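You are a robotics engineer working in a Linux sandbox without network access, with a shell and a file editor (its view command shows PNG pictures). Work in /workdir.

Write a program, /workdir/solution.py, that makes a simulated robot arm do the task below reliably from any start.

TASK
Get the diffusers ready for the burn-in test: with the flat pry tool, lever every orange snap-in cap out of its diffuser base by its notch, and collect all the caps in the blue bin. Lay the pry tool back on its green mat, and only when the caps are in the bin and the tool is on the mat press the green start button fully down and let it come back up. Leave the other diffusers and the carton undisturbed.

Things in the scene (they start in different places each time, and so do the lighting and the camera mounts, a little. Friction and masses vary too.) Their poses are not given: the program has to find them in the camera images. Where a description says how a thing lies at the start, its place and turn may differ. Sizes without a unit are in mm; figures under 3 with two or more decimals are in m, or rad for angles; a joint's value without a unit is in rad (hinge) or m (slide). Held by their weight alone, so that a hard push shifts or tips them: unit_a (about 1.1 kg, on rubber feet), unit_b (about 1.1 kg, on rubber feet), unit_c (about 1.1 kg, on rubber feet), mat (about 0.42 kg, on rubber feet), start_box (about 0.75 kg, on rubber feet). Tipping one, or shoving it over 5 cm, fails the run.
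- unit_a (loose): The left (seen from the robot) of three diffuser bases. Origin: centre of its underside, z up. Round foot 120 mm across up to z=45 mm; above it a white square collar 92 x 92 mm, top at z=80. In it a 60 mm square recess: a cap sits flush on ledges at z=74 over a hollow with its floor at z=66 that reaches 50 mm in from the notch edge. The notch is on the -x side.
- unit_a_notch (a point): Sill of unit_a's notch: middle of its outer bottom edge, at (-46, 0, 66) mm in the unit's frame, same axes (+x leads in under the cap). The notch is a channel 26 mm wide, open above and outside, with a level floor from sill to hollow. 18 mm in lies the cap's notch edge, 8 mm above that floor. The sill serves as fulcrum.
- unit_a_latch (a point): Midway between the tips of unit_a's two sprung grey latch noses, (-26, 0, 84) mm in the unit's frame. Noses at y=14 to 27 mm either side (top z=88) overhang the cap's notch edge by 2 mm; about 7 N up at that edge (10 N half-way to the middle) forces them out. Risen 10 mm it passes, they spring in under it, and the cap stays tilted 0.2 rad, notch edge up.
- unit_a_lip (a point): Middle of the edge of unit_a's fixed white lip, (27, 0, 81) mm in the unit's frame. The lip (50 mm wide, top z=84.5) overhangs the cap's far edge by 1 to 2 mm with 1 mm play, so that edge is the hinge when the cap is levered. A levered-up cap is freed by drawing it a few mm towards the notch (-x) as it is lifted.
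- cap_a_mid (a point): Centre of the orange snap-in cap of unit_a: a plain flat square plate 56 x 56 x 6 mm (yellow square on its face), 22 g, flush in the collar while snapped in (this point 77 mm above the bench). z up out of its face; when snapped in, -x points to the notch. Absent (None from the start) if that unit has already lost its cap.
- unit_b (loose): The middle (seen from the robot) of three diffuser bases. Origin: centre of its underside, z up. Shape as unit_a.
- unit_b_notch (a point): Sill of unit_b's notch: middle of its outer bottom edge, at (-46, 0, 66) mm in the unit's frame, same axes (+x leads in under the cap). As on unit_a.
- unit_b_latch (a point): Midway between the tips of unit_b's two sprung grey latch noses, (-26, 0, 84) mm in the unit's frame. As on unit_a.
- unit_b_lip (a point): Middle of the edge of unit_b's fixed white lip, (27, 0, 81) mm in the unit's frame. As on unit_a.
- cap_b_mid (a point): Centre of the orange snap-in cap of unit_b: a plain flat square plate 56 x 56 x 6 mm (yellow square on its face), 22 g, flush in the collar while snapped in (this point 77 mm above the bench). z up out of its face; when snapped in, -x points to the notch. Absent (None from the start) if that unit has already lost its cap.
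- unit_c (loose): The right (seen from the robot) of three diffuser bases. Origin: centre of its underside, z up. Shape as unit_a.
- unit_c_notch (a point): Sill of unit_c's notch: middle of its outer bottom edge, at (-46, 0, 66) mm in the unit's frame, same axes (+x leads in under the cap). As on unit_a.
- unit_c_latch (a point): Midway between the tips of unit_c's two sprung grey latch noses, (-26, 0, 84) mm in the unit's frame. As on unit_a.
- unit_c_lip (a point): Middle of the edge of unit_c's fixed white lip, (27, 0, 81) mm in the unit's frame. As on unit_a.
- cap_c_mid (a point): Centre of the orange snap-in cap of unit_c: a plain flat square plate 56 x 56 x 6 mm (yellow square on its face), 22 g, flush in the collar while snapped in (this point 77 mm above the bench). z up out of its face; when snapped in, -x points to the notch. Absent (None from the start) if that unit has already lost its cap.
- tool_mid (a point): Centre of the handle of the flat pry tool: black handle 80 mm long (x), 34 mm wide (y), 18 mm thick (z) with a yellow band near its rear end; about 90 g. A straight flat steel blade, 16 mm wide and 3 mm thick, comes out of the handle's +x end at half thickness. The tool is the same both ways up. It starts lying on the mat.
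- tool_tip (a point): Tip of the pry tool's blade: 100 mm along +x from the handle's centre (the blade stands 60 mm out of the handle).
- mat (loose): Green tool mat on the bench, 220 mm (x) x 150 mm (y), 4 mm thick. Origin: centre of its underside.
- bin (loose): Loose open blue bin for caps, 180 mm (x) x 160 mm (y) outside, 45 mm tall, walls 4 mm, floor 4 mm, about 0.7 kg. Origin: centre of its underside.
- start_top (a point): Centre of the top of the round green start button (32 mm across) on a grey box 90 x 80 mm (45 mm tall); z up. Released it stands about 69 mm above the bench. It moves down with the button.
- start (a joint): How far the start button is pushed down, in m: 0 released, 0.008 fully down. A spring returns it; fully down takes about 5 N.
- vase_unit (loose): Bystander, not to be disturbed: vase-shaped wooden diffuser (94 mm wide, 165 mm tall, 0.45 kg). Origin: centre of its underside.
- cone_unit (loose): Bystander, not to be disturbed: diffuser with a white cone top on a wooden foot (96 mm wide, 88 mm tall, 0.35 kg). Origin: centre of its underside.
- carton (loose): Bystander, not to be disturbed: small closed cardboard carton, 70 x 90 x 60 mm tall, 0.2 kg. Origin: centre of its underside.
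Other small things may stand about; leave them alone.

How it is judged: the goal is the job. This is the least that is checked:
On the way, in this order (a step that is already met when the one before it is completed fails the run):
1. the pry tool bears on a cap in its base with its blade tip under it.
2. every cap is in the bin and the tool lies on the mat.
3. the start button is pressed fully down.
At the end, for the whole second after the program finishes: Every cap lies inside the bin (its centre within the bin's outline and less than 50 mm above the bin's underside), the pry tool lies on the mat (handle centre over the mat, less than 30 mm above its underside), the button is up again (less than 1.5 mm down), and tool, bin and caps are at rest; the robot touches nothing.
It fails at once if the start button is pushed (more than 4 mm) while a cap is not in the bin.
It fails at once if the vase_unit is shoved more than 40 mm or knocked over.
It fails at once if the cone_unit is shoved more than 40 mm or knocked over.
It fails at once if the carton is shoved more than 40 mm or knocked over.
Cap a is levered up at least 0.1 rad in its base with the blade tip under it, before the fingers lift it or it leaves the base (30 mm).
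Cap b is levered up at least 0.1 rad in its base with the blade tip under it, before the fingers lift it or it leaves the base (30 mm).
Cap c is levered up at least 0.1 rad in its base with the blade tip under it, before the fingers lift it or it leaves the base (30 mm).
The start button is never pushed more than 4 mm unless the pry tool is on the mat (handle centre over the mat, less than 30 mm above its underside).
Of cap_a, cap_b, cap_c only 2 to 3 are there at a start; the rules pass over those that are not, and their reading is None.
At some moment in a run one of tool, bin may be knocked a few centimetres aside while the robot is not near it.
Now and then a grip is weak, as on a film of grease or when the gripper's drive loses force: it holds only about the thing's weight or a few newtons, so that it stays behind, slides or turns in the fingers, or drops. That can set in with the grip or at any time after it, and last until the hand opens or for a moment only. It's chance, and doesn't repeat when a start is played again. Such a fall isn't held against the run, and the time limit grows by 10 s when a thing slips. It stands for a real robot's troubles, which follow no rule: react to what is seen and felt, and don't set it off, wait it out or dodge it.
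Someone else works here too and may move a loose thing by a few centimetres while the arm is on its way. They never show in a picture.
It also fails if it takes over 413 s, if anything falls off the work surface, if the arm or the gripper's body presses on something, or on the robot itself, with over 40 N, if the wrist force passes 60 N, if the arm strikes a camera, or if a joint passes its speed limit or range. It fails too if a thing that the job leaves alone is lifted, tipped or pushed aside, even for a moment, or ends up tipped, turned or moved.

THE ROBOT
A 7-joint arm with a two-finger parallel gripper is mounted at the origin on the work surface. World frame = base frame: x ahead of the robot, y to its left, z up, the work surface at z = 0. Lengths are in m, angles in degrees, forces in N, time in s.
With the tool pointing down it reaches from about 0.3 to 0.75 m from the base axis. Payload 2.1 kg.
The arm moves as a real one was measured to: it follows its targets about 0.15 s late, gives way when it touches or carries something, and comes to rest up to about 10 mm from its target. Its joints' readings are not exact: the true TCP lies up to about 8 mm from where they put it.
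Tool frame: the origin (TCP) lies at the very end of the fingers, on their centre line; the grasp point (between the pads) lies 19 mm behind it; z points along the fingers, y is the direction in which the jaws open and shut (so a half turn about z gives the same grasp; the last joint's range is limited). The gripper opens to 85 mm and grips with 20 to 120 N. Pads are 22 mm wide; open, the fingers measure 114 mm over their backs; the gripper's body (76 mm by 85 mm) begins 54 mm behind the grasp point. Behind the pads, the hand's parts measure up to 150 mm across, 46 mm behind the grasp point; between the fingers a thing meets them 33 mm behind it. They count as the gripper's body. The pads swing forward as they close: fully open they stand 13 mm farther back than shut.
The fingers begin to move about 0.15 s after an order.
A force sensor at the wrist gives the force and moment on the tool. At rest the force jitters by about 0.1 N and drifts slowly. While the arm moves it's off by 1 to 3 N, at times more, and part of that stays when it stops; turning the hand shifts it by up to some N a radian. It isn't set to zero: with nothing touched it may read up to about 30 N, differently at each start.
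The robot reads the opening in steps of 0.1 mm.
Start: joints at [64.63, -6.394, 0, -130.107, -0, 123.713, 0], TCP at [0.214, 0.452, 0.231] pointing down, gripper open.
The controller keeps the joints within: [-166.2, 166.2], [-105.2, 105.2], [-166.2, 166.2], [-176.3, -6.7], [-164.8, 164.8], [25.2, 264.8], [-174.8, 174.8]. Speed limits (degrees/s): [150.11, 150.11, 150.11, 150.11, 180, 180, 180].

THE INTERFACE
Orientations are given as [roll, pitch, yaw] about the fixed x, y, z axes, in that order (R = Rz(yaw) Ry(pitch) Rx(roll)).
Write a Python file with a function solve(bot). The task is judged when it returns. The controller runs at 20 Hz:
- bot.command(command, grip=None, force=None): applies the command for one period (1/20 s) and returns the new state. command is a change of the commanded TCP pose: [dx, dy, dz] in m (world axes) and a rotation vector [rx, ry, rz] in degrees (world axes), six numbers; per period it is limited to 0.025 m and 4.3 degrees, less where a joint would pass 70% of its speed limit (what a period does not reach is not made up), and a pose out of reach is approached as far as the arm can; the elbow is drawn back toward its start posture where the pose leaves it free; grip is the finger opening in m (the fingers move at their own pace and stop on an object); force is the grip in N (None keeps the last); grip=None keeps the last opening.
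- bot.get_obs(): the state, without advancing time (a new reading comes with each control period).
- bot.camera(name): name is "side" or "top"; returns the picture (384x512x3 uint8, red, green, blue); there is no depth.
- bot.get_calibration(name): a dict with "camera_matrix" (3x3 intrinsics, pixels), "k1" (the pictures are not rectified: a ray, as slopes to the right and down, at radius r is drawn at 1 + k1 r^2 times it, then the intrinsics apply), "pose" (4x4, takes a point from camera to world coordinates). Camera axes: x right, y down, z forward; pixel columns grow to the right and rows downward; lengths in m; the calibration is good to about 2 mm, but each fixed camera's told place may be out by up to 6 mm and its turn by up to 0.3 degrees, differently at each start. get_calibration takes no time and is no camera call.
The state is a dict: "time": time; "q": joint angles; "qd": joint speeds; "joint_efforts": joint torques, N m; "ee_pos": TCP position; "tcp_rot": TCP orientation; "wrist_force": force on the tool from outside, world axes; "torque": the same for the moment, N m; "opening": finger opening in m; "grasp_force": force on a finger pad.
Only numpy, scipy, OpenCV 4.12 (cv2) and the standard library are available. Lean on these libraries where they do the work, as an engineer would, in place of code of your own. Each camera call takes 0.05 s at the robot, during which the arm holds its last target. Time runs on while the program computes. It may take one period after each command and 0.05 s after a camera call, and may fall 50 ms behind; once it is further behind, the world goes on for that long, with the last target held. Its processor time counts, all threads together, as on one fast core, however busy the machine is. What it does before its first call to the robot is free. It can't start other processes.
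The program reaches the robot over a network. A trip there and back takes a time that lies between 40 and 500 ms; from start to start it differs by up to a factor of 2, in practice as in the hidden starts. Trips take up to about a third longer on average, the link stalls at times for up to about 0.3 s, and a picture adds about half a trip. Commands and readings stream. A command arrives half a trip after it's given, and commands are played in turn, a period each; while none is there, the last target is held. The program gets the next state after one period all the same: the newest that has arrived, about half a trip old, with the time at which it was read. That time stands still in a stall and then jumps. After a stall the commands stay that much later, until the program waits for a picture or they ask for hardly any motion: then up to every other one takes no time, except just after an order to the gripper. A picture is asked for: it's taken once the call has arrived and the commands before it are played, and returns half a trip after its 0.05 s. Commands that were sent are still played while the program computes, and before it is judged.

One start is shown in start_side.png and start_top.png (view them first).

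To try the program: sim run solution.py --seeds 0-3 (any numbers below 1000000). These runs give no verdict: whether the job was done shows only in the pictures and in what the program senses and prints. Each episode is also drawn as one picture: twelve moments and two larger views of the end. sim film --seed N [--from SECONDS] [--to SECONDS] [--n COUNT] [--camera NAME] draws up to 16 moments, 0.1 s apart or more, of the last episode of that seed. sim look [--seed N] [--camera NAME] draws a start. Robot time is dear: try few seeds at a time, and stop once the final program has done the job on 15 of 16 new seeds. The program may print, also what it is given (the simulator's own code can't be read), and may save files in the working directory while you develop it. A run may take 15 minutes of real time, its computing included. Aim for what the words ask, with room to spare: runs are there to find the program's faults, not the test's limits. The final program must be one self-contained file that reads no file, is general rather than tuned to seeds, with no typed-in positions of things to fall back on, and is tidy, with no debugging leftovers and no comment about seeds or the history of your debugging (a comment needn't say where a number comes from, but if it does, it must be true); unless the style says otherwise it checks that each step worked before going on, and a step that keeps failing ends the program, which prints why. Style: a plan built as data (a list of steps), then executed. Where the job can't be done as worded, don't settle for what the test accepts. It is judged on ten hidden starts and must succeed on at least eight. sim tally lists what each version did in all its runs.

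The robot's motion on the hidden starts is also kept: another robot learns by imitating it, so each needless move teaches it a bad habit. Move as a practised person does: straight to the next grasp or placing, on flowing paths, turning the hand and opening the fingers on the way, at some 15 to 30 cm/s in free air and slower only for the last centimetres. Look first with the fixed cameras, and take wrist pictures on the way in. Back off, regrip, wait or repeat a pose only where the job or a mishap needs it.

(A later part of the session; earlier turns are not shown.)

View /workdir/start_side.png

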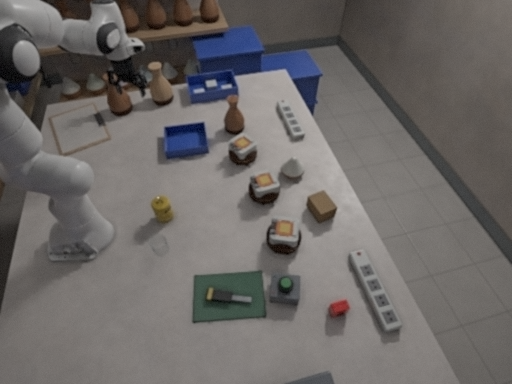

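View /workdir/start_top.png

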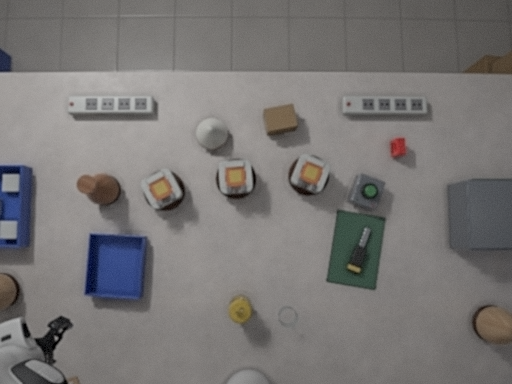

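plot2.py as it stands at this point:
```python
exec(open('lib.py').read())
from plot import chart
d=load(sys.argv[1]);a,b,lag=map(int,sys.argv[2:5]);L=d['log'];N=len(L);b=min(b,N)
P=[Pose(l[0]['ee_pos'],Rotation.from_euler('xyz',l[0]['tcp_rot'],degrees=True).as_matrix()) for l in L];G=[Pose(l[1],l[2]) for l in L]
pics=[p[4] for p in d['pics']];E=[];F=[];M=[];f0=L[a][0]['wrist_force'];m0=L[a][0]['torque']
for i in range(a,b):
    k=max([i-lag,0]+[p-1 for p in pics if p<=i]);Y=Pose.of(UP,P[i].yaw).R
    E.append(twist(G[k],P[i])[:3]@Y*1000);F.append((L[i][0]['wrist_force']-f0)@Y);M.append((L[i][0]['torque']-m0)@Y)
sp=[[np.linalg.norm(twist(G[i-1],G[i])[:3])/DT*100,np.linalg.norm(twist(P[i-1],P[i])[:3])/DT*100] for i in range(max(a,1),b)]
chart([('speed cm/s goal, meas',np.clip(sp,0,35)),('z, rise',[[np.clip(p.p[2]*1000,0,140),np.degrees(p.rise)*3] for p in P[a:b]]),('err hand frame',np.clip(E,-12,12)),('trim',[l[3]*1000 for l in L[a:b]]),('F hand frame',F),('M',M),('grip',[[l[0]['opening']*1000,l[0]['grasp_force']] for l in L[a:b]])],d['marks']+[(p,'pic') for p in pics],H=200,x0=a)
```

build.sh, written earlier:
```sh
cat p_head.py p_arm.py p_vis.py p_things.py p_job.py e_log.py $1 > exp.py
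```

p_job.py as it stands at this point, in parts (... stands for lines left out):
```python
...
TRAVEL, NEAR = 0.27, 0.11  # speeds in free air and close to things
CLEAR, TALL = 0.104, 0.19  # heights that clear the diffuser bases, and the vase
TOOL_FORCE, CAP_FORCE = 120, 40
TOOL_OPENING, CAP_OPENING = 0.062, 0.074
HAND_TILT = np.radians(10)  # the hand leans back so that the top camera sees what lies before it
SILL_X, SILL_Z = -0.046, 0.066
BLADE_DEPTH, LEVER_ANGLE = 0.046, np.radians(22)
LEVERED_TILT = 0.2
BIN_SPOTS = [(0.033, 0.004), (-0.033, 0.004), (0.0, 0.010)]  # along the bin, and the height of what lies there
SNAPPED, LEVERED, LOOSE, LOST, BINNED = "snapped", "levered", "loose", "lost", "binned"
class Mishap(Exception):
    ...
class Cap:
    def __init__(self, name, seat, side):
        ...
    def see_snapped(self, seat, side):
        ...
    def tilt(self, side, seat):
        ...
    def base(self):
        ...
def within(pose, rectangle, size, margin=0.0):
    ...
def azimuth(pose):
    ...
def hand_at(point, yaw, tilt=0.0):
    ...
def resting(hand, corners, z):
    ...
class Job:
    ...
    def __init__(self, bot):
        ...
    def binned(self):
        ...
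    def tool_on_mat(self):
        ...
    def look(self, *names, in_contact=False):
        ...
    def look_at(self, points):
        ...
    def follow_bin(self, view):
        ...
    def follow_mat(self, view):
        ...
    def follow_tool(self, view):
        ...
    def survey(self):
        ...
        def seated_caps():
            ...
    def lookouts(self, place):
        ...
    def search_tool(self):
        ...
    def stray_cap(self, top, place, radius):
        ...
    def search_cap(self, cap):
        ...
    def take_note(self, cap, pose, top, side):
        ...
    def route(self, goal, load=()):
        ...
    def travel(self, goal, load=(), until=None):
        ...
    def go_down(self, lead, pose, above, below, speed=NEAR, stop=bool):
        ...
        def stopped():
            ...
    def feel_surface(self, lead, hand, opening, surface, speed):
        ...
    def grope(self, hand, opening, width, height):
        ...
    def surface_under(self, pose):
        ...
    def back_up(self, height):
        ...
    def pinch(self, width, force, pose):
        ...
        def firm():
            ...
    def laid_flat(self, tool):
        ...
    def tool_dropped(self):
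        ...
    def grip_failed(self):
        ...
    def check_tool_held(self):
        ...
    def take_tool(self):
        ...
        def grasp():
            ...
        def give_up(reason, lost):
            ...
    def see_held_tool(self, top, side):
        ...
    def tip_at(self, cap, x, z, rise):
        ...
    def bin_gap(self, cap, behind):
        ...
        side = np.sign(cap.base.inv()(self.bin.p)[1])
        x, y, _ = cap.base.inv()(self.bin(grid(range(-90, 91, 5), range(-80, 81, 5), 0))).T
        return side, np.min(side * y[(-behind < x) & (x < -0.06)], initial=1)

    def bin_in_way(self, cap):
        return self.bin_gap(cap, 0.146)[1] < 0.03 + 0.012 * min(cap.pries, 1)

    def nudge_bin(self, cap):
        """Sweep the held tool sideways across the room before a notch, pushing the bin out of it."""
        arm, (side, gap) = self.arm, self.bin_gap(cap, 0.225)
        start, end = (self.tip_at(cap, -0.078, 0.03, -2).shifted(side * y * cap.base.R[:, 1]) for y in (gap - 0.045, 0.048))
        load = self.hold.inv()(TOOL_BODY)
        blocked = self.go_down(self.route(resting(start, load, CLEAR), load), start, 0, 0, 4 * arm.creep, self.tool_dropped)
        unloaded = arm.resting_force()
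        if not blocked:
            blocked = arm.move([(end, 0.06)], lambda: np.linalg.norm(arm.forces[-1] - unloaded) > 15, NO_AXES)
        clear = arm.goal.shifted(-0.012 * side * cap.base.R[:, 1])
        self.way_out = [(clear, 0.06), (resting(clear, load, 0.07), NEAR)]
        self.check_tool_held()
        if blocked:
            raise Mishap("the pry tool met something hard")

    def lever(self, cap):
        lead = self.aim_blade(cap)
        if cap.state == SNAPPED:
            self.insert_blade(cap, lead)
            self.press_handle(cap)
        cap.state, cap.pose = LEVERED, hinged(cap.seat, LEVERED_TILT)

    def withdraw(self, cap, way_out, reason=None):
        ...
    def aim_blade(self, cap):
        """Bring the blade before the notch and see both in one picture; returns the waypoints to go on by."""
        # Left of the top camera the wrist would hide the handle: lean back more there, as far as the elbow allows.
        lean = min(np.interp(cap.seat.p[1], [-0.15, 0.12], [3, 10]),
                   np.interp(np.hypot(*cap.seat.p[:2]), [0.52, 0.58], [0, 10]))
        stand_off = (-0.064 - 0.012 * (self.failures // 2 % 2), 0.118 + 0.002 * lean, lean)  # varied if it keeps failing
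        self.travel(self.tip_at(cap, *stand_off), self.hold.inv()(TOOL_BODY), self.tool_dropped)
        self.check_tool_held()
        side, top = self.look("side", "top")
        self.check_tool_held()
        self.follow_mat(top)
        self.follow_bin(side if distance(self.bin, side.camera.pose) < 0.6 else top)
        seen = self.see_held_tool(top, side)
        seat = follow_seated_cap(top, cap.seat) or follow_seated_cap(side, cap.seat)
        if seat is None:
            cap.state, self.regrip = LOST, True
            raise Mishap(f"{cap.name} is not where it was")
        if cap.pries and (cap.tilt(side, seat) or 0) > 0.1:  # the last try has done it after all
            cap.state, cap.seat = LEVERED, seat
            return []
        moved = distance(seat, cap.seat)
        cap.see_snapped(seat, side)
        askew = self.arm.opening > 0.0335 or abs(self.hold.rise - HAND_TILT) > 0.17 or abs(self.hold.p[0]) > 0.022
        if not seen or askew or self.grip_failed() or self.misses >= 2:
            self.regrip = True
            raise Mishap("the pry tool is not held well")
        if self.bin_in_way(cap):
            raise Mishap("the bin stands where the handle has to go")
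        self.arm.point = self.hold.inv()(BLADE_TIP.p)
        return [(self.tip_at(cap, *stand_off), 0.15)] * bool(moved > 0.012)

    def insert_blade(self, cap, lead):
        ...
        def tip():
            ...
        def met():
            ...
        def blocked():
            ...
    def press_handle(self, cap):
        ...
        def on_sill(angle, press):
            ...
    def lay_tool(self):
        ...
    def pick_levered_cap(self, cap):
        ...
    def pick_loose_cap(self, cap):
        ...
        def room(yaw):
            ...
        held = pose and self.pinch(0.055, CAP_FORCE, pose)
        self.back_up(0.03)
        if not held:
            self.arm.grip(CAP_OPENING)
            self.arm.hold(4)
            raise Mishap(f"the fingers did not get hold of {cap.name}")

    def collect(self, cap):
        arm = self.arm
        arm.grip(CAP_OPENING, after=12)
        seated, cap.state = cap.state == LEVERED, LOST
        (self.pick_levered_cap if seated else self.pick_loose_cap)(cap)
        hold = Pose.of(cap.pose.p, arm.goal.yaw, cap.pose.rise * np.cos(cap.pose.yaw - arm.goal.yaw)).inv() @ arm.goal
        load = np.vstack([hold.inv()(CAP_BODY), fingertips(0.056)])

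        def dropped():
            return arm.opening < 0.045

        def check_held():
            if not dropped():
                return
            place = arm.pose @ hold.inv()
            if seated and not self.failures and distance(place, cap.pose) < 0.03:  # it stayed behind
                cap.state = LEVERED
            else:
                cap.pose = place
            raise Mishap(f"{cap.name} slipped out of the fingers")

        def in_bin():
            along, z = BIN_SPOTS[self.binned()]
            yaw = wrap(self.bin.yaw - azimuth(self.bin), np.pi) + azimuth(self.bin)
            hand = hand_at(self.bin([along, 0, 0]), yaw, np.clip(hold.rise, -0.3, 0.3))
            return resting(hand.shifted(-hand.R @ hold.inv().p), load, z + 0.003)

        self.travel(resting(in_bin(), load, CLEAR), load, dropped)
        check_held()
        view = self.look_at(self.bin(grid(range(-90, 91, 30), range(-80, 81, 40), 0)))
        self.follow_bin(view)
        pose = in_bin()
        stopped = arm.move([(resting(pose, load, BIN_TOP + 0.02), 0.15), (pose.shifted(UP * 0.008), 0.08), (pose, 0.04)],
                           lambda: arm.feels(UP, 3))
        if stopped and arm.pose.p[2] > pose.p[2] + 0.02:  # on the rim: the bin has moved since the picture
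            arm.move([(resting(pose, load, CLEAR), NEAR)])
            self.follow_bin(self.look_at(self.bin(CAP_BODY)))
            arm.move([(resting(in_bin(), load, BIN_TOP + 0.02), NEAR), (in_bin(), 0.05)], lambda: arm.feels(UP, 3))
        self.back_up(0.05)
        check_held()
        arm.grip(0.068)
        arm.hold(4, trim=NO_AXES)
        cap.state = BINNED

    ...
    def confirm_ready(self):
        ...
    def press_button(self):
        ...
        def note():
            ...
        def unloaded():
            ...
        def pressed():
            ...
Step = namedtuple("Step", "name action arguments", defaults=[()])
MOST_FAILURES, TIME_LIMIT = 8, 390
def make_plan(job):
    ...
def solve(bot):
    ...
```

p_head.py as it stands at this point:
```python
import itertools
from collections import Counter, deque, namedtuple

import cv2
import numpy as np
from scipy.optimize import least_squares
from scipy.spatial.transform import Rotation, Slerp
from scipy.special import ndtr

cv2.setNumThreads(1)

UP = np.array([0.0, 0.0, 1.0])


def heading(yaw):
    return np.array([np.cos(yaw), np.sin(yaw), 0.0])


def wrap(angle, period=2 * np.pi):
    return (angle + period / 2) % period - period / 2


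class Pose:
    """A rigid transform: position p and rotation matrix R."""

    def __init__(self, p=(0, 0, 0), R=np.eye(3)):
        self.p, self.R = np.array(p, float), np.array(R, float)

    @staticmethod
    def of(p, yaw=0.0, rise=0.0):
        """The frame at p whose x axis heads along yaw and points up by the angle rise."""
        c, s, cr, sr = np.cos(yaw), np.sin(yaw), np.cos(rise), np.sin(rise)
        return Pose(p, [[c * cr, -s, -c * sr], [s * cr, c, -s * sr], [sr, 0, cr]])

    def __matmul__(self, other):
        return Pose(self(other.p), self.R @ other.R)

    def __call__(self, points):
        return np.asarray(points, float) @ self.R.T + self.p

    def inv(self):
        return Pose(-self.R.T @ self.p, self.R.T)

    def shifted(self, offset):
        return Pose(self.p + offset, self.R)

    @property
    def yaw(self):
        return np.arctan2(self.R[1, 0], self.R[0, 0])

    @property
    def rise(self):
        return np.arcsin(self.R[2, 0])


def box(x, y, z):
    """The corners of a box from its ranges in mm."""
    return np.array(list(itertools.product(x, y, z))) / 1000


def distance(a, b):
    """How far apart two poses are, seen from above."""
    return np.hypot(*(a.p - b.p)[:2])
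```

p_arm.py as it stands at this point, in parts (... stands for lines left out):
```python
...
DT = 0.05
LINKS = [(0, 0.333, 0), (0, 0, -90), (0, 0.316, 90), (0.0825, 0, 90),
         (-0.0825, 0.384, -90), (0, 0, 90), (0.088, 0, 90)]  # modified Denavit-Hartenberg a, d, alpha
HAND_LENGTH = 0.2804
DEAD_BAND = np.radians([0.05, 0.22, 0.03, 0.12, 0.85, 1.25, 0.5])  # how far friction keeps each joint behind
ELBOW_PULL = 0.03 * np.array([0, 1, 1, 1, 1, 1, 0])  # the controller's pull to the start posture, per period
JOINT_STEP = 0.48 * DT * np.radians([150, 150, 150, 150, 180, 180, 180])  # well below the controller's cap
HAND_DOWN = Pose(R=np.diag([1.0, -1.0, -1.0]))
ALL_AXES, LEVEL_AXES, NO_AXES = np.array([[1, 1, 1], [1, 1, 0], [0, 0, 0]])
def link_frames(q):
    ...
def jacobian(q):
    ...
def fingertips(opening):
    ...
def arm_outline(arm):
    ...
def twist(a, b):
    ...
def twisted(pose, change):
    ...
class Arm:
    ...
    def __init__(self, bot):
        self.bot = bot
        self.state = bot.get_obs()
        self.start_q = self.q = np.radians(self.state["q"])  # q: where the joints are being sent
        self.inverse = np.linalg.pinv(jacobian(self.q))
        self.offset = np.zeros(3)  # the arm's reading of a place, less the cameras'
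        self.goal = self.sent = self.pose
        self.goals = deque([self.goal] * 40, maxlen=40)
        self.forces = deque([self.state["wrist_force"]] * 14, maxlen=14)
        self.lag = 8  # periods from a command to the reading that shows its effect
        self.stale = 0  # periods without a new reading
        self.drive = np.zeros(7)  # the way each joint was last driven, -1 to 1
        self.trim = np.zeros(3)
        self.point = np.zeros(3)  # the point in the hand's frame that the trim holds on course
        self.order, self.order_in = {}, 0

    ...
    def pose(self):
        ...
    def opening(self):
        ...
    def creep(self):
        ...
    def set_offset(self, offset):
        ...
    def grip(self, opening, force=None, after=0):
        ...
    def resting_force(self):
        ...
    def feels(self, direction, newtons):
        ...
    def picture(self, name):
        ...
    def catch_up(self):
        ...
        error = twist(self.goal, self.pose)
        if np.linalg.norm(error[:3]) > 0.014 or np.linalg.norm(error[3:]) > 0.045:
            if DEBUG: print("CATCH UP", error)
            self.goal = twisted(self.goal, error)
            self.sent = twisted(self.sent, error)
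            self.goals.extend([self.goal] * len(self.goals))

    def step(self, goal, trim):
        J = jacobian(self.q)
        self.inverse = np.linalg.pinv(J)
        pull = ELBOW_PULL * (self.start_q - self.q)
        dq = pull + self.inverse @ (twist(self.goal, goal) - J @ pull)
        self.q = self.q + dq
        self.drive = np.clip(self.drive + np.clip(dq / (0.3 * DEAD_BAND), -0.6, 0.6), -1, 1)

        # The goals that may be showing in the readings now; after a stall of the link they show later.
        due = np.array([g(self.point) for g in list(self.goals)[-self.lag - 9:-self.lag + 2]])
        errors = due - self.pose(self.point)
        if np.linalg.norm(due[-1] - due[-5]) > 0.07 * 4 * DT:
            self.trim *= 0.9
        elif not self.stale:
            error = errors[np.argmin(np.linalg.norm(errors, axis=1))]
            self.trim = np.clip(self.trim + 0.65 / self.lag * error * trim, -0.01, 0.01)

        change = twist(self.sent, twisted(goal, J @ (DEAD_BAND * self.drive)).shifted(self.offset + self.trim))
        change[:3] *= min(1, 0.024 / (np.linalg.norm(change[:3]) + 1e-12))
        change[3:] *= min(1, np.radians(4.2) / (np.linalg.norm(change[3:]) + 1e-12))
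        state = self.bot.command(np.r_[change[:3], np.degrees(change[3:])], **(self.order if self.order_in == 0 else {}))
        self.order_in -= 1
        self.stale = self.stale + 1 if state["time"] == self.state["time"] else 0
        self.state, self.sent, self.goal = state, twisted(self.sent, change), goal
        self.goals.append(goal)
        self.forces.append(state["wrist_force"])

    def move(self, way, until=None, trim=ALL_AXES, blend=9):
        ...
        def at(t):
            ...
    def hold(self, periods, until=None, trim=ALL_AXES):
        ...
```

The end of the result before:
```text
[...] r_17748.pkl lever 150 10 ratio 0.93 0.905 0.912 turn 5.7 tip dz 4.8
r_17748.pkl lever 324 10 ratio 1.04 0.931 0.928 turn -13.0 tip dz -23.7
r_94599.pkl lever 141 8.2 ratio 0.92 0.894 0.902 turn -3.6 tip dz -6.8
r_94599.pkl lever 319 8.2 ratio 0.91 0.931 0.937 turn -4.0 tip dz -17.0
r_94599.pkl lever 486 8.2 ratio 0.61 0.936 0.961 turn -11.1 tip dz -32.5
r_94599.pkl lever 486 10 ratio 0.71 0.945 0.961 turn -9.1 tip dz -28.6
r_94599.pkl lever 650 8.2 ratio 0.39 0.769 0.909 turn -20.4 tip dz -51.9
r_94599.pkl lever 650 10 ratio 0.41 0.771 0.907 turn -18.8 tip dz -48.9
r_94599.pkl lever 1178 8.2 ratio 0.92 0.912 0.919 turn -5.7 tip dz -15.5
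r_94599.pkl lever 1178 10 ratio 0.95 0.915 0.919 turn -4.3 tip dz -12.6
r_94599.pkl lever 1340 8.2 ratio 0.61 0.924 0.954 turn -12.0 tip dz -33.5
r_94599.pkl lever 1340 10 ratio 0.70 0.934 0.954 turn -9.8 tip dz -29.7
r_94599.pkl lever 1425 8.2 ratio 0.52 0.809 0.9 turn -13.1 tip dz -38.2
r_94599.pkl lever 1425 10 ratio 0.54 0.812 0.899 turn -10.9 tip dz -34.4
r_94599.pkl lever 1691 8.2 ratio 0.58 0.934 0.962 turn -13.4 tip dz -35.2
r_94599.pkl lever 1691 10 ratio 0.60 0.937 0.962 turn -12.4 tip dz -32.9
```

```bash
cd /workdir && python3 - <<'E'
s=open('p_job.py').read()
old=s[s.index("        stand_off = (-0.064 - 0.012"):s.index("        self.travel(self.tip_at(cap, *stand_off)")]
s=s.replace(old,'''        vary = self.failures % 2  # a retry looks from another angle, as glare can hide the blade
        stand_off = (-0.064 - 0.008 * vary, 0.118 + 0.002 * lean, lean - 4 * vary)
''')
open('p_job.py','w').write(s)
E
sh build.sh; sim run exp.py --seeds 105 2>&1 | grep -v "side 0"
```

```text
seed 105: ran (62.98 s, 1.07 s of it while the program computed)
  peaks (forces smoothed over 0.04 s; joint_speed as a share of its limit): {'wrist_N': 14.3, 'joint_speed': 0.5}; upsets: ['bin was moved 29 mm at 19.3 s', 'tool knocked at 38.3 s']
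  printed:
    -- 0.0 survey 0
    lag 8 ['(550.2 219.6 80.0 | 23.9 0.0)', '(608.8 -289.1 80.0 | -20.2 0.0)'] tool (334.7 344.0 14.0 | -8.8 0.0) btn (580.0 -426.8 69.0 | 0.0 0.0) mat (350.6 335.0 4.0 | -4.5 0.0) bin (378.6 -338.6 45.0 | -0.8 0.0) [[0.81, -0.07], [0.58, 0.4], [0.25, 0.03]]
      gap (np.float64(-1.0), np.float64(0.020416997091755096)) (378.6 -338.6 45.0 | -0.8 0.0)
    -- 0.7 take_tool 2
      hold (2.6 0.0 -7.8 | 0.0 10.0) off [0.     0.     3.7343]
    -- 6.6 lever 105
    held top 0.90 (-2.7 -2.3 0.4 | -0.0 0.0)
      hold (5.3 0.0 -8.2 | 0.0 10.0) off [-0.9195  2.1383  3.7343]
      tip [-37.2285  -0.2546  66.0072]
      tilt 0.317488726431521 flat -0.013847220946365256
    -- 16.2 nudge_bin 266
      gap (np.float64(-1.0), np.float64(0.016643748195045882)) (378.7 -334.6 45.0 | -0.8 0.0)
    -- 22.6 lever 393
    held top 0.96 (-4.0 1.4 0.2 | -0.0 -0.0)
      hold (9.2 0.0 -8.4 | 0.0 10.0) off [-1.3954  0.7805  3.7343]
      gap (np.float64(-1.0), np.float64(0.05341276134547765)) (370.2 -370.5 45.0 | -0.8 0.0)
      tip [-37.1879  -0.1365  67.2725]
      tilt 0.29552318320773496 flat 0.0682427575899602
    -- 30.8 lay_tool 530
    -- 36.4 collect 642
    -- 46.4 collect 824
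    -- 55.0 press_button 979
    button 0.06338130439375189 0.008431005840241645 0.008107118598803295 14.54176783835968
    Done after 61.5 s.
    logs/r_94599.pkl
seed 105 drawn, picture: /workdir/pics/film_24_105.png
1 run
```

```bash
cd /workdir && sim film --seed 105 --from 16.5 --to 25 --n 12 --camera side; python3 plot2.py logs/r_94599.pkl 240 560 8
```

View /workdir/v.png

```text
picture: /workdir/pics/part_1_105.png
```

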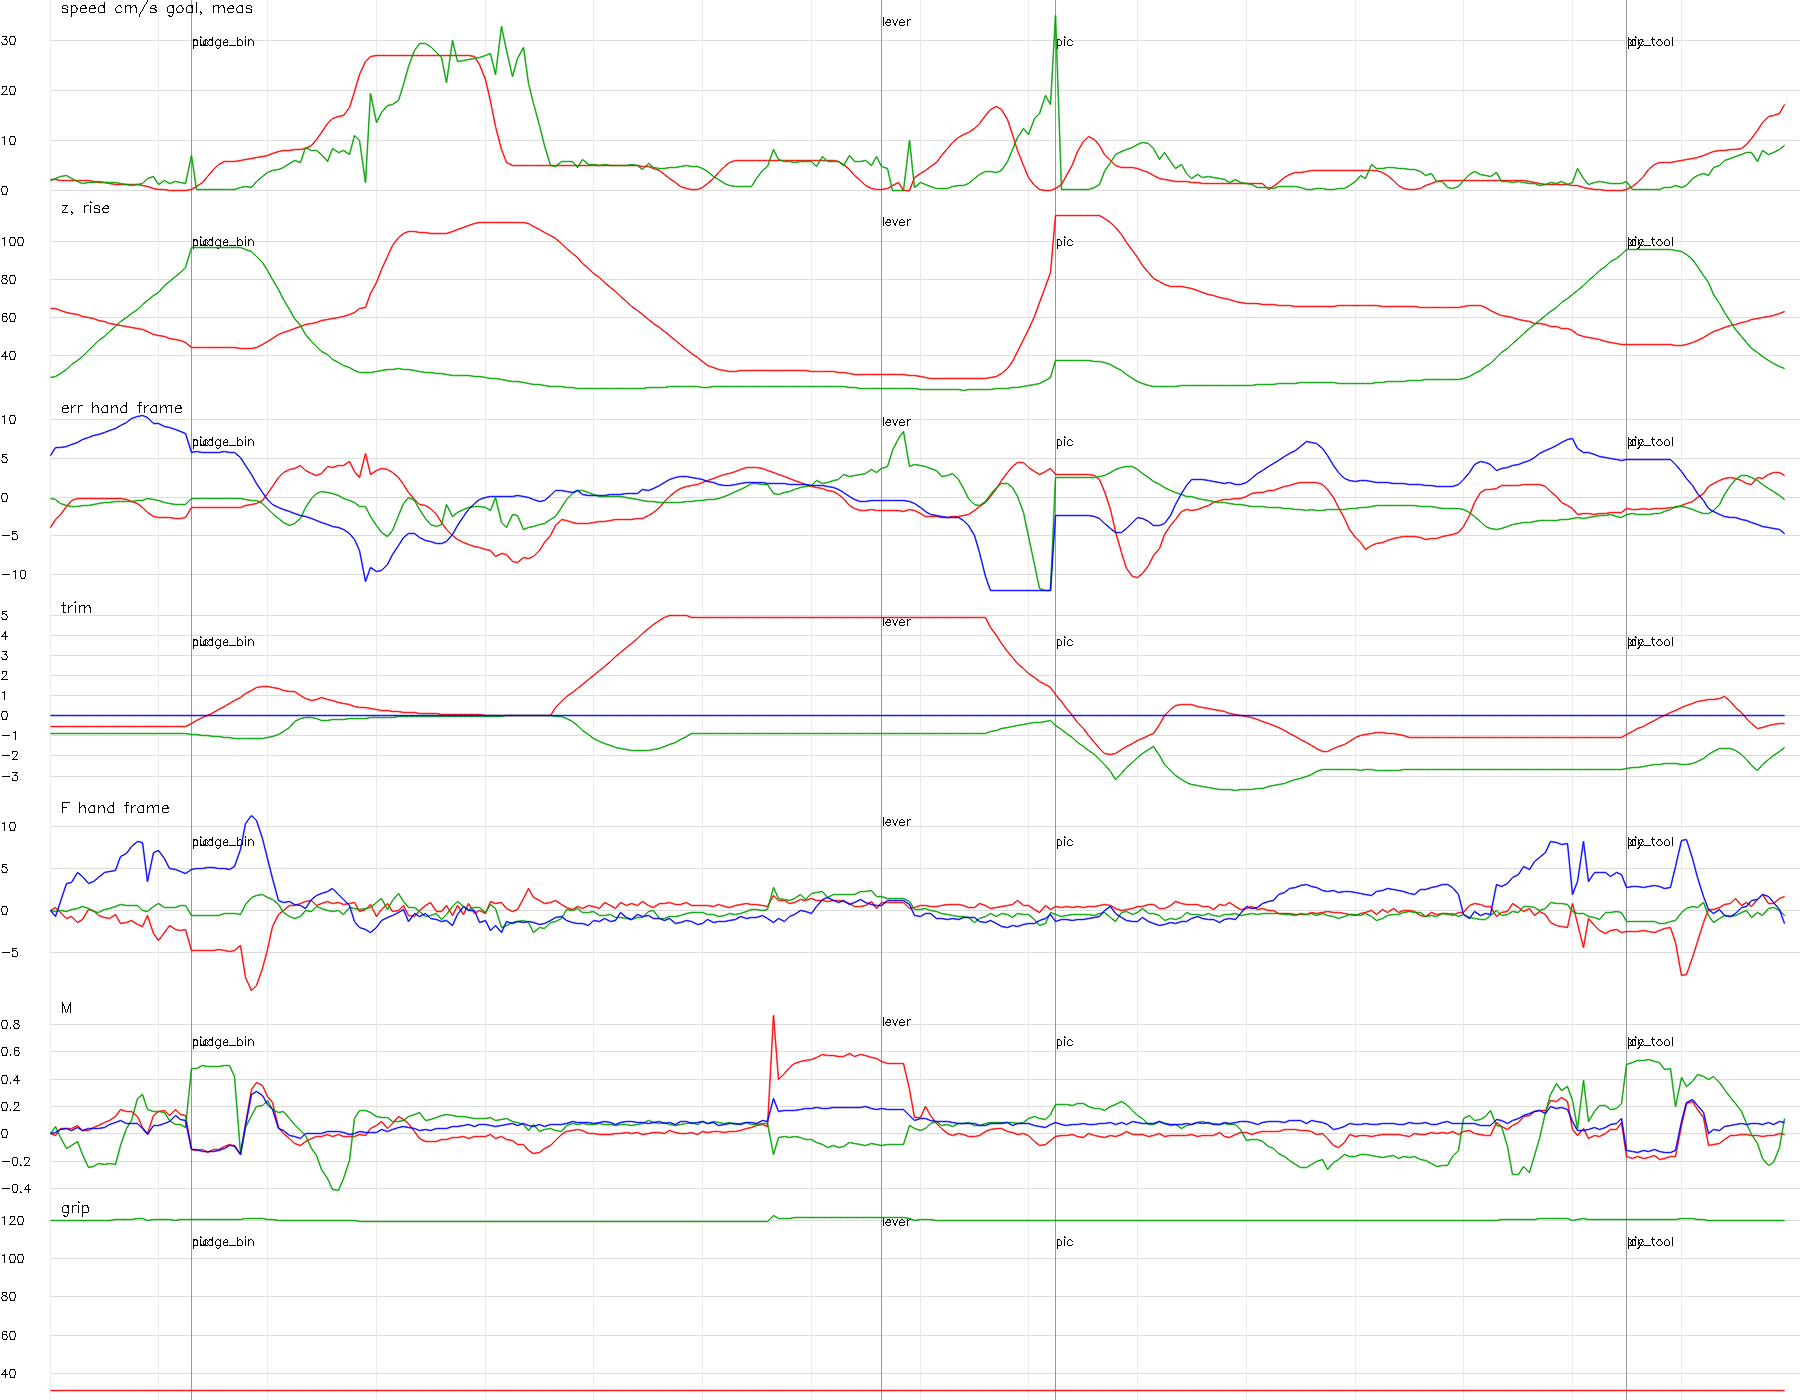

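```bash
cd /workdir && python3 - <<'E'
s=open('p_job.py').read()
a=s.index("    def nudge_bin(");b=s.index("    def lever(self")
s=s[:a]+'''    def nudge_bin(self, cap):
        """Sweep the bin out of the room before a notch with the held tool; aim_blade sees whether that has worked."""
        arm, load = self.arm, self.hold.inv()(TOOL_BODY)
        side, gap = self.bin_gap(cap, 0.225)
        low, aside = self.tip_at(cap, -0.078, 0.03, -2), side * cap.base.R[:, 1]
        start = low.shifted((min(gap, 0.045) - 0.045) * aside)
        lead = self.route(resting(start, load, CLEAR), load)
        if not self.go_down(lead, start, 0, 0, 4 * arm.creep, self.tool_dropped):
            unloaded = arm.resting_force()
            arm.move([(low.shifted(0.048 * aside), 0.06)],
                     lambda: np.linalg.norm(arm.forces[-1] - unloaded) > 15, NO_AXES)
        clear = arm.goal.shifted(-0.012 * aside)
        self.way_out = [(clear, 0.06), (clear.shifted(UP * 0.04), NEAR)]
        self.check_tool_held()

'''+s[b:]
open('p_job.py','w').write(s)
E
cat > p_doc.py <<'E'
"""Lever the caps out of the diffuser bases, collect them in the bin, lay the tool back and press the start button.

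The two fixed cameras find everything. The last millimetres are found by touch. make_plan() turns what is known of the
scene into a list of steps. solve() executes them, and plans afresh whenever a step reports a mishap.
Lengths are in m and angles in rad, except where noted; box() and grid() take mm.
"""
E
cat > final.sh <<'E'
cat p_doc.py p_head.py p_arm.py p_vis.py p_things.py p_job.py | grep -v "if DEBUG:" | python3 -c "
import sys,re
s=sys.stdin.read()
s=re.sub(r'\n{2,}(# -{20})',r'\n\n\n\1',s)
s=re.sub(r'\n{4,}','\n\n\n',s)
open('solution.py','w').write(s.rstrip()+'\n')"
E
sh final.sh; wc -l solution.py; awk 'length>120{print FILENAME":"NR": "length": "$0}' solution.py; python3 -m pyflakes solution.py 2>&1 | head; python3 - <<'E'
import ast,re
s=open('/workdir/solution.py').read();t=ast.parse(s)
names=set()
for n in ast.walk(t):
    if isinstance(n,(ast.FunctionDef,ast.ClassDef)): names.add(n.name)
    if isinstance(n,ast.Name) and isinstance(n.ctx,ast.Store): names.add(n.id)
    if isinstance(n,ast.Attribute) and isinstance(n.ctx,ast.Store): names.add(n.attr)
    if isinstance(n,ast.alias): names.add(n.asname or n.name)
    if isinstance(n,ast.arg): names.add(n.arg)
print([n for n in names if len(re.findall(r'\b'+n+r'\b',s))<2])
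E
sed -n '/^# -* the job/,$p' solution.py | head -330
```

```text
1388 solution.py
solution.py:219: 121:         state = self.bot.command(np.r_[change[:3], np.degrees(change[3:])], **(self.order if self.order_in == 0 else {}))
solution.py:1140: 121:         slide = [(self.tip_at(cap, -0.034, floor - 0.003, -2), 0.04), (self.tip_at(cap, depth, floor - 0.002, -1), 0.04)]
solution.py:1270: 121:         stopped = arm.move([(resting(pose, load, BIN_TOP + 0.02), 0.15), (pose.shifted(UP * 0.008), 0.08), (pose, 0.04)],
solution.py:1285: 123:         """From before the button, see that no cap lies beside the bin and that the tool is on the mat; find the button."""
solution.py:1325: 124:         way = [(pose.shifted(UP * 0.03), 0.15), (pose.shifted(UP * 0.01), NEAR), (pose.shifted(-UP * 0.028), 2 * arm.creep)]
solution.py:13:1: 'scipy.spatial.transform.Slerp' imported but unused
['Slerp', '__call__', '__matmul__']
# ---------------------------------------------------------------- the job

TRAVEL, NEAR = 0.27, 0.11  # speeds in free air and close to things
CLEAR, TALL = 0.104, 0.19  # heights that clear the diffuser bases, and the vase
TOOL_FORCE, CAP_FORCE = 120, 40
TOOL_OPENING, CAP_OPENING = 0.062, 0.074
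HAND_TILT = np.radians(10)  # the hand leans back so that the top camera sees what lies before it
SILL_X, SILL_Z = -0.046, 0.066
BLADE_DEPTH, LEVER_ANGLE = 0.046, np.radians(22)
LEVERED_TILT = 0.2
BIN_SPOTS = [(0.033, 0.004), (-0.033, 0.004), (0.0, 0.010)]  # along the bin, and the height of what lies there
SNAPPED, LEVERED, LOOSE, LOST, BINNED = "snapped", "levered", "loose", "lost", "binned"


class Mishap(Exception):
    """A step did not work; what is known of the scene has been updated."""


class Cap:
    def __init__(self, name, seat, side):
        self.name = name
        self.pries = self.gropes = 0  # tries at levering it, and at picking it up after a fall
        self.flat_tilt = 0.0  # the tilt that the side camera reads while it lies flat
        self.see_snapped(seat, side)

    def see_snapped(self, seat, side):
        self.state = SNAPPED
        self.seat = seat  # where it lies when snapped in
        self.pose = seat  # where it was last seen
        self.flat_tilt = cap_tilt(side, seat) or self.flat_tilt

    def tilt(self, side, seat):
        tilt = cap_tilt(side, seat)
        return None if tilt is None else tilt - self.flat_tilt

    @property
    def base(self):
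        return Pose.of(self.seat.p * [1, 1, 0], self.seat.yaw)


def within(pose, rectangle, size, margin=0.0):
    return bool((abs(rectangle.inv()(pose.p)[:2]) < np.divide(size, 2) - margin).all())


def azimuth(pose):
    return np.arctan2(pose.p[1], pose.p[0])


def hand_at(point, yaw, tilt=0.0):
    return Pose.of(point, yaw, tilt) @ HAND_DOWN


def resting(hand, corners, z):
    """The hand's pose at the height where the lowest of these corners (in its frame) is at z."""
    return hand.shifted(UP * (z - hand(corners)[:, 2].min()))


class Job:
    """What is known of the scene, and the steps that change it."""

    def __init__(self, bot):
        self.arm = Arm(bot)
        self.home = self.arm.goal
        self.cameras = {name: Camera(bot.get_calibration(name)) for name in ("top", "side")}
        self.caps, self.tall_things = [], []
        self.tool = self.mat = self.bin = self.button = None
        self.tool_lost = False
        self.hold = None  # the hand's pose in the frame of the tool, while it holds it
        self.misses = 0  # failed tries at levering with this hold
        self.regrip = False  # the tool must be laid down and taken afresh
        self.way_out = []  # how to leave the present place; the next move begins with it
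        self.offsets = []  # (place, horizontal offset between arm and cameras measured there)
        self.failures = 0  # of the step in hand

    def binned(self):
        return sum(cap.state == BINNED for cap in self.caps)

    def tool_on_mat(self):
        return not self.hold and not self.tool_lost and within(self.tool, self.mat, MAT_SIZE, 0.015) \
            and self.tool.p[2] < 0.022

    # ---- looking

    def look(self, *names, in_contact=False):
        """Pictures from the named cameras, once the arm has come to rest."""
        self.arm.hold(2, trim=NO_AXES)
        images = [self.arm.picture(name) for name in names]
        if not in_contact:
            self.arm.catch_up()
        return [Picture(rgb, self.cameras[name], self.cameras[name].past(self.arm)) for name, rgb in zip(names, images)]

    def look_at(self, points):
        """A picture from the camera that shows these points better."""
        share = {name: camera.sample(camera.past(self.arm), points).mean() for name, camera in self.cameras.items()}
        sharpness = min(0.9, 1 / np.linalg.norm(points.mean(0) - self.cameras["side"].pose.p))
        return self.look("top" if share["top"] >= sharpness * share["side"] else "side")[0]

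    def follow_bin(self, view):
        self.bin = fit_rectangle(view, bin_pixels(view), self.bin, BIN_SIZE)

    def follow_mat(self, view):
        self.mat = fit_rectangle(view, mat_pixels(view), self.mat, MAT_SIZE)

    def follow_tool(self, view):
        """Keep track of the tool lying on its mat; False if the arm is in the way."""
        if not view.shows(self.tool(TOOL_WINDOW)):
            return False
        self.follow_mat(view)
        seen = find_tool(view, last=self.tool) or find_tool(view)
        self.tool, self.tool_lost = seen or self.tool, seen is None
        return True

    def survey(self):
        """Find everything, and bring the two cameras to agree."""
        top, = self.look("top")
        asked = self.arm.state["time"]
        rgb = self.arm.picture("side")
        trip = (self.arm.state["time"] - asked - DT) / 1.5
        self.arm.lag = int(np.clip(round(trip / DT + 4.5), 6, 15))
        side = Picture(rgb, self.cameras["side"], self.cameras["side"].past(self.arm))
        top.camera.first, side.camera.first = top, side

        def seated_caps():
            fits = [fit_seated_cap(top, facing_notch(top, cap)) for cap in find_caps(top, CAP_TOP)]
            return [pose for pose, quality in fits if quality > 0.75]

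        pairs = [(cap, follow_seated_cap(side, cap)) for cap in seated_caps()]
        pairs.append((find_button(top), find_button(side)))
        tool = find_tool(top)
        if tool and distance(tool, side.camera.pose) < 0.6:
            pairs.append((tool, find_tool(side, last=tool)))
        pairs = [(a.p, b.p) for a, b in pairs if a and b and distance(a, b) < 0.035]
        if pairs:
            align_cameras([top.camera, side.camera], pairs)

        caps = sorted(seated_caps(), key=lambda cap: -cap.p[1])
        self.tool, self.button = find_tool(top, last=tool), find_button(top)
        self.mat = find_rectangle(top, mat_pixels(top), MAT_SIZE, MAT_TOP)
        self.bin = find_rectangle(top, bin_pixels(top), BIN_SIZE, BIN_TOP)
        self.tall_things = find_tall_things(top, caps)
        missing = [name for name in ("tool", "button", "mat", "bin") if getattr(self, name) is None]
        if missing or not 2 <= len(caps) <= 3:
            raise Mishap(f"{len(caps)} caps in view; not found: {', '.join(missing) or 'nothing else'}")
        self.caps = [Cap(f"cap {k + 1}", pose, side) for k, pose in enumerate(caps)]

    def lookouts(self, place):
        """Move clear of a place, then clear of everything; yields both cameras' pictures and whether it is the last."""
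        angle = azimuth(place) + 0.7
        beside = hand_at(0.39 * heading(angle) + 0.2 * UP, angle - 0.3)
        for pose in [beside] * bool(angle < azimuth(self.home)) + [self.home]:
            self.travel(pose)
            views = self.look("top", "side")
            self.follow_mat(views[0])
            self.follow_bin(views[0])
            yield views, pose is self.home

    def search_tool(self):
        self.arm.grip(TOOL_OPENING, after=20)
        for views, last in self.lookouts(self.tool):
            tool = find_fallen_tool(*views)
            if tool and (last or all(view.shows(tool(TOOL_BODY)) for view in views)):
                flat = tool.rise < 0.15 and tool.p[2] < 0.027
                self.tool, self.tool_lost = self.laid_flat(tool) if flat else tool, False
                return
        raise Mishap("the pry tool is not in view")

    def stray_cap(self, top, place, radius):
        """The cap in view nearest to a place that is neither well inside the bin nor accounted for, or None."""
        known = [cap.pose.p for cap in self.caps if cap.state in (SNAPPED, LEVERED, LOOSE)]
        known = top.camera.project(np.array(known + [[*thing, 0.04] for thing in self.tall_things]).reshape(-1, 3))
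        strays = [cap for cap in find_caps(top, 0.03)
                  if distance(cap, place) < radius and not within(cap, self.bin, BIN_SIZE, 0.02)
                  and (np.linalg.norm(known - top.camera.project(cap.p), axis=1) > 12).all()]
        return min(strays, key=lambda cap: distance(cap, place), default=None)

    def search_cap(self, cap):
        self.arm.grip(CAP_OPENING, after=20)
        for (top, side), last in self.lookouts(cap.pose):
            stray = self.stray_cap(top, cap.pose, 0.6 if last else 0.3)
            if stray:
                return self.take_note(cap, fit_loose_cap(top, side, stray), top, side)
            floor = self.bin(grid(range(-84, 85, 2), range(-74, 75, 2), -35))
            in_bin = (top.sample(top.warm * top.seen, floor) > 0.05).sum() / 28**2  # orange area, in caps
            if in_bin > 0.4 + self.binned() or last and in_bin > 0.4 and distance(cap.pose, self.bin) < 0.25:
                cap.state = BINNED
                return
        raise Mishap(f"{cap.name} is not in view")

    def take_note(self, cap, pose, top, side):
        """Decide from where a cap has turned up what is to be done with it."""
        cap.pose, cap.state = pose, LOOSE
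        if pose.p[2] < 0.04 and within(pose, self.bin, BIN_SIZE, 0.008):
            cap.state = BINNED
        elif pose.p[2] > 0.072 or not cap.pries:
            yaw = cap.seat.yaw + wrap(pose.yaw - cap.seat.yaw, np.pi / 2)
            seat, _ = fit_seated_cap(top, Pose.of(top.camera.sight_line(pose.p, CAP_TOP)[0], yaw))
            if not cap.pries or abs(cap.tilt(side, seat) or 1) < 0.08:
                cap.see_snapped(seat, side)
            else:
                cap.pose, cap.state = Pose.of(pose.p, yaw, -LEVERED_TILT), LEVERED

    # ---- moving

    def route(self, goal, load=()):
        """Waypoints that leave the present place and lead to goal over whatever stands in the way.

        load: corners, in the hand's frame, of what the hand carries."""
        corners = np.array([*load, *fingertips(0)])
        way, self.way_out = self.way_out, []
        start = way[-1][0] if way else self.arm.goal
        if distance(start, goal) > 0.04:
            line = np.linspace(start.p, goal.p, 21)[:, :2]
            reach = np.linspace(start(corners), goal(corners), 21)[..., :2]
            height = CLEAR
            for thing in self.tall_things:
                for gaps, needed in ((np.linalg.norm(line - thing, axis=-1), 0.135),
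                                     (np.linalg.norm(reach - thing, axis=-1).min(1), 0.075)):
                    if gaps.min() < min(needed, gaps[0] - 0.005, gaps[-1] - 0.005):
                        height = TALL
            ends = [max(pose, resting(pose, corners, height), key=lambda p: p.p[2]) for pose in (start, goal)]
            middle = twisted(ends[0], twist(*ends) / 2)
            outward = max(0.39 - np.hypot(*middle.p[:2]), 0) * heading(azimuth(middle))
            way += [(ends[0], 0.2), (middle.shifted(outward), TRAVEL), (ends[1], TRAVEL)]
        return way + [(goal, 0.2)]

    def travel(self, goal, load=(), until=None):
        """Go to goal and take up the offset between arm and cameras that was measured nearest to it."""
        self.arm.move(self.route(goal, load), until, NO_AXES, blend=11)
        if self.offsets:
            _, offset = min(reversed(self.offsets), key=lambda entry: distance(entry[0], self.arm.goal))
            self.arm.set_offset([*offset, self.arm.offset[2]])

    def go_down(self, lead, pose, above, below, speed=NEAR, stop=bool):
        """After the waypoints lead, come down to pose, creeping from a little above it to a little below.

        True if the hand met something, or stop() said so."""
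        arm = self.arm
        way = lead + [(pose.shifted(UP * (above + 0.012)), speed), (pose.shifted(UP * above), min(speed, 0.045)),
                      (pose.shifted(-UP * below), arm.creep)]

        def stopped():
            return distance(arm.pose, pose) < 0.03 and arm.feels(UP, 2) or stop()

        return arm.move(way, stopped, LEVEL_AXES) or arm.hold(arm.lag if below else 0, stopped, LEVEL_AXES)

    def feel_surface(self, lead, hand, opening, surface, speed):
        """Come down with open fingers until they touch; how much higher than expected that was, or None."""
        if self.go_down(lead, resting(hand, fingertips(opening), surface), 0.007, 0.012, speed):
            return self.arm.pose(fingertips(opening))[:, 2].min() - surface
        return None

    def grope(self, hand, opening, width, height):
        """Come down on a fallen thing, slowly, as it may lie close to others; the pose to pinch it at, or None.

        height: how low the fingertips are to go; at the level of the bench or the mat they feel for it."""
        arm, tips = self.arm, fingertips(width)
        lead = self.route(resting(hand, tips, max(CLEAR, height + 0.04)))
        if height <= MAT_TOP:
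            error = self.feel_surface(lead, hand, opening, height, 4 * arm.creep) or 0.0
        else:
            pose = resting(hand, tips, height)
            error = arm.pose.p[2] - pose.p[2] if self.go_down(lead, pose, 0.002, 0, 4 * arm.creep) else 0.0
        return resting(hand, tips, height + error) if error < 0.012 else None

    def surface_under(self, pose):
        return MAT_TOP if within(pose, self.mat, MAT_SIZE) else 0.0

    def back_up(self, height):
        self.way_out = [(self.arm.goal.shifted(UP * height), NEAR)]

    def pinch(self, width, force, pose):
        """Close the fingers on something of this width while easing to pose; True if they hold it firmly."""
        arm = self.arm

        def firm():
            return arm.state["grasp_force"] > 0.6 * force

        for _ in range(2):
            arm.grip(0, force, after=4)  # once the fingertips are off the surface that they have felt for
            arm.move([(pose, 0.06)], trim=NO_AXES, blend=3)
            arm.hold(arm.lag + 18, lambda: firm() or arm.opening < width - 0.008, NO_AXES)
            if firm() or abs(arm.opening - width) > 0.005:
                break
            arm.grip(width + 0.012)  # the grip is weak: take it afresh
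            arm.hold(6, trim=NO_AXES)
        return firm() and abs(arm.opening - width) < 0.005

    # ---- the pry tool

    def laid_flat(self, tool):
        return Pose.of([*tool.p[:2], self.surface_under(tool) + 0.009], tool.yaw)

    def tool_dropped(self):
        return self.arm.opening < 0.024

    def grip_failed(self):
        return self.tool_dropped() or self.arm.state["grasp_force"] < 0.5 * TOOL_FORCE

    def check_tool_held(self):
        if self.tool_dropped():
            self.tool, self.hold, self.regrip = self.laid_flat(self.arm.pose @ self.hold.inv()), None, False
            self.tool_lost = not within(self.tool, self.mat, MAT_SIZE)
            self.arm.point = np.zeros(3)
            raise Mishap("the pry tool slipped out of the fingers")

    def take_tool(self):
        arm = self.arm
        opening = TOOL_OPENING if self.failures < 2 else 0.08
        flat = self.tool.p[2] < 0.016

        def grasp():
            return hand_at(self.tool([0, 0, -0.007]), self.tool.yaw, np.clip(self.tool.rise + HAND_TILT, -0.3, 0.4))

        def give_up(reason, lost):
            arm.grip(opening)
            self.back_up(0.04)
            self.tool_lost = lost
            raise Mishap(reason)

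        arm.grip(opening, after=10)
        if flat and within(self.tool, self.mat, MAT_SIZE):
            self.travel(grasp().shifted([-0.06, 0.07, 0.09]))
            seen = find_tool(self.look_at(self.tool(TOOL_BODY)), last=self.tool)
            if seen is None:
                give_up("the pry tool is not where it was", lost=True)
            self.tool, surface = self.laid_flat(seen), self.surface_under(seen)
            pose = resting(grasp(), fingertips(0.032), surface + 0.001)
            error = self.feel_surface([(pose.shifted(UP * 0.06), 0.17)], pose, opening, surface, NEAR)
            if error is None or abs(arm.offset[2] + error) > 0.011:
                give_up("the fingers did not come down beside the pry tool", lost=self.failures > 0)
```

```bash
cd /workdir && python3 - <<'E'
def sub(f,pairs):
    s=open(f).read()
    for a,b in pairs:
        assert a in s,a
        s=s.replace(a,b)
    open(f,'w').write(s)
sub('p_head.py',[("import Rotation, Slerp","import Rotation")])
sub('p_arm.py',[("        state = self.bot.command(np.r_[change[:3], np.degrees(change[3:])], **(self.order if self.order_in == 0 else {}))\n",
"        order = self.order if self.order_in == 0 else {}\n        state = self.bot.command(np.r_[change[:3], np.degrees(change[3:])], **order)\n"),
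("        self.order, self.order_in = {}, 0\n","        self.order, self.order_in = {}, 0  # the order to the fingers, and the periods until it is sent\n"),
("    def step(self, goal, trim):\n",'    def step(self, goal, trim):\n        """Send one command towards goal; trim says along which axes a lasting error is made up for."""\n')])
sub('p_job.py',[("            arm.grip(opening)\n            self.back_up(0.04)\n","            arm.grip(opening)\n            arm.hold(5, trim=NO_AXES)\n            self.back_up(0.04)\n"),
("        slide = [(self.tip_at(cap, -0.034, floor - 0.003, -2), 0.04), (self.tip_at(cap, depth, floor - 0.002, -1), 0.04)]\n",
"        slide = [(self.tip_at(cap, -0.034, floor - 0.003, -2), 0.04),\n                 (self.tip_at(cap, depth, floor - 0.002, -1), 0.04)]\n"),
('''        stopped = arm.move([(resting(pose, load, BIN_TOP + 0.02), 0.15), (pose.shifted(UP * 0.008), 0.08), (pose, 0.04)],
                           lambda: arm.feels(UP, 3))
''','''        way = [(resting(pose, load, BIN_TOP + 0.02), 0.15), (pose.shifted(UP * 0.008), 0.08), (pose, 0.04)]
        stopped = arm.move(way, lambda: arm.feels(UP, 3))
'''),
("From before the button, see that no cap lies beside the bin and that the tool is on the mat; find the button.","See that no cap lies beside the bin and that the tool is on the mat, and where the button is now."),
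("(pose.shifted(UP * 0.01), NEAR), (pose.shifted(-UP * 0.028), 2 * arm.creep)]","(pose.shifted(UP * 0.01), NEAR),\n               (pose.shifted(-UP * 0.028), 2 * arm.creep)]"),
("SILL_X, SILL_Z = -0.046, 0.066\n","SILL_X, SILL_Z = -0.046, 0.066  # in the base's frame\n"),
("LEVERED_TILT = 0.2\n","LEVERED_TILT = 0.2  # of a cap that rests on its latches\n"),
("def within(pose, rectangle, size, margin=0.0):\n",'def within(pose, rectangle, size, margin=0.0):\n    """Whether a pose lies over the rectangle with this centre pose and size, by the margin."""\n'),
("def hand_at(point, yaw, tilt=0.0):\n",'def hand_at(point, yaw, tilt=0.0):\n    """The hand pointing down at a point, its jaws across the heading yaw, leaning back by tilt."""\n'),
("    def take_tool(self):\n",'    def take_tool(self):\n        """Grip the handle; on the mat, the touch of the fingertips also tells the arm\'s error in height."""\n'),
("    def collect(self, cap):\n",'    def collect(self, cap):\n        """Pick a cap up, carry it to the bin and let go of it just above the bottom."""\n'),
])
E
sh final.sh; awk 'length>120{print NR": "length": "$0}' solution.py; python3 -m pyflakes solution.py; grep -n -i "debug\|seed" solution.py; sim run solution.py --seeds 200-203
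```

```text
seed 200: ran (64.03 s, 0.96 s of it while the program computed)
  peaks (forces smoothed over 0.04 s; joint_speed as a share of its limit): {'wrist_N': 20.43, 'joint_speed': 0.53}
  printed:
    Done after 62.5 s.
seed 201: ran (65.5 s, 0.68 s of it while the program computed)
  peaks (forces smoothed over 0.04 s; joint_speed as a share of its limit): {'wrist_N': 22.35, 'joint_speed': 0.44}; upsets: ['bin knocked at 10.4 s']
  printed:
    Done after 63.8 s.
seed 202: ran (97.6 s, 1.29 s of it while the program computed)
  peaks (forces smoothed over 0.04 s; joint_speed as a share of its limit): {'wrist_N': 18.45, 'joint_speed': 0.5}; upsets: ['tool knocked at 46.7 s']
  printed:
    Done after 96.0 s.
seed 203: ran (121.91 s, 2.52 s of it while the program computed)
  peaks (forces smoothed over 0.04 s; joint_speed as a share of its limit): {'wrist_N': 16.95, 'joint_speed': 0.44}; upsets: ['bin knocked at 14.2 s']
  printed:
    21.3 s: could not lever cap 2: the pry tool is not held well
    35.6 s: could not lever cap 2: the pry tool is not held well
    49.5 s: could not lever cap 2: the pry tool is not held well
    63.4 s: could not lever cap 2: the pry tool is not held well
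    77.3 s: could not lever cap 2: the pry tool is not held well
    91.4 s: could not lever cap 2: the pry tool is not held well
    106.2 s: could not lever cap 2: the pry tool is not held well
    120.3 s: could not lever cap 2: the pry tool is not held well
    Giving up: failed 8 times to lever cap 2.
seed 200 drawn, picture: /workdir/pics/film_28_200.png
seed 201 drawn, picture: /workdir/pics/film_28_201.png
seed 202 drawn, picture: /workdir/pics/film_28_202.png
seed 203 drawn, picture: /workdir/pics/film_28_203.png
4 run
```

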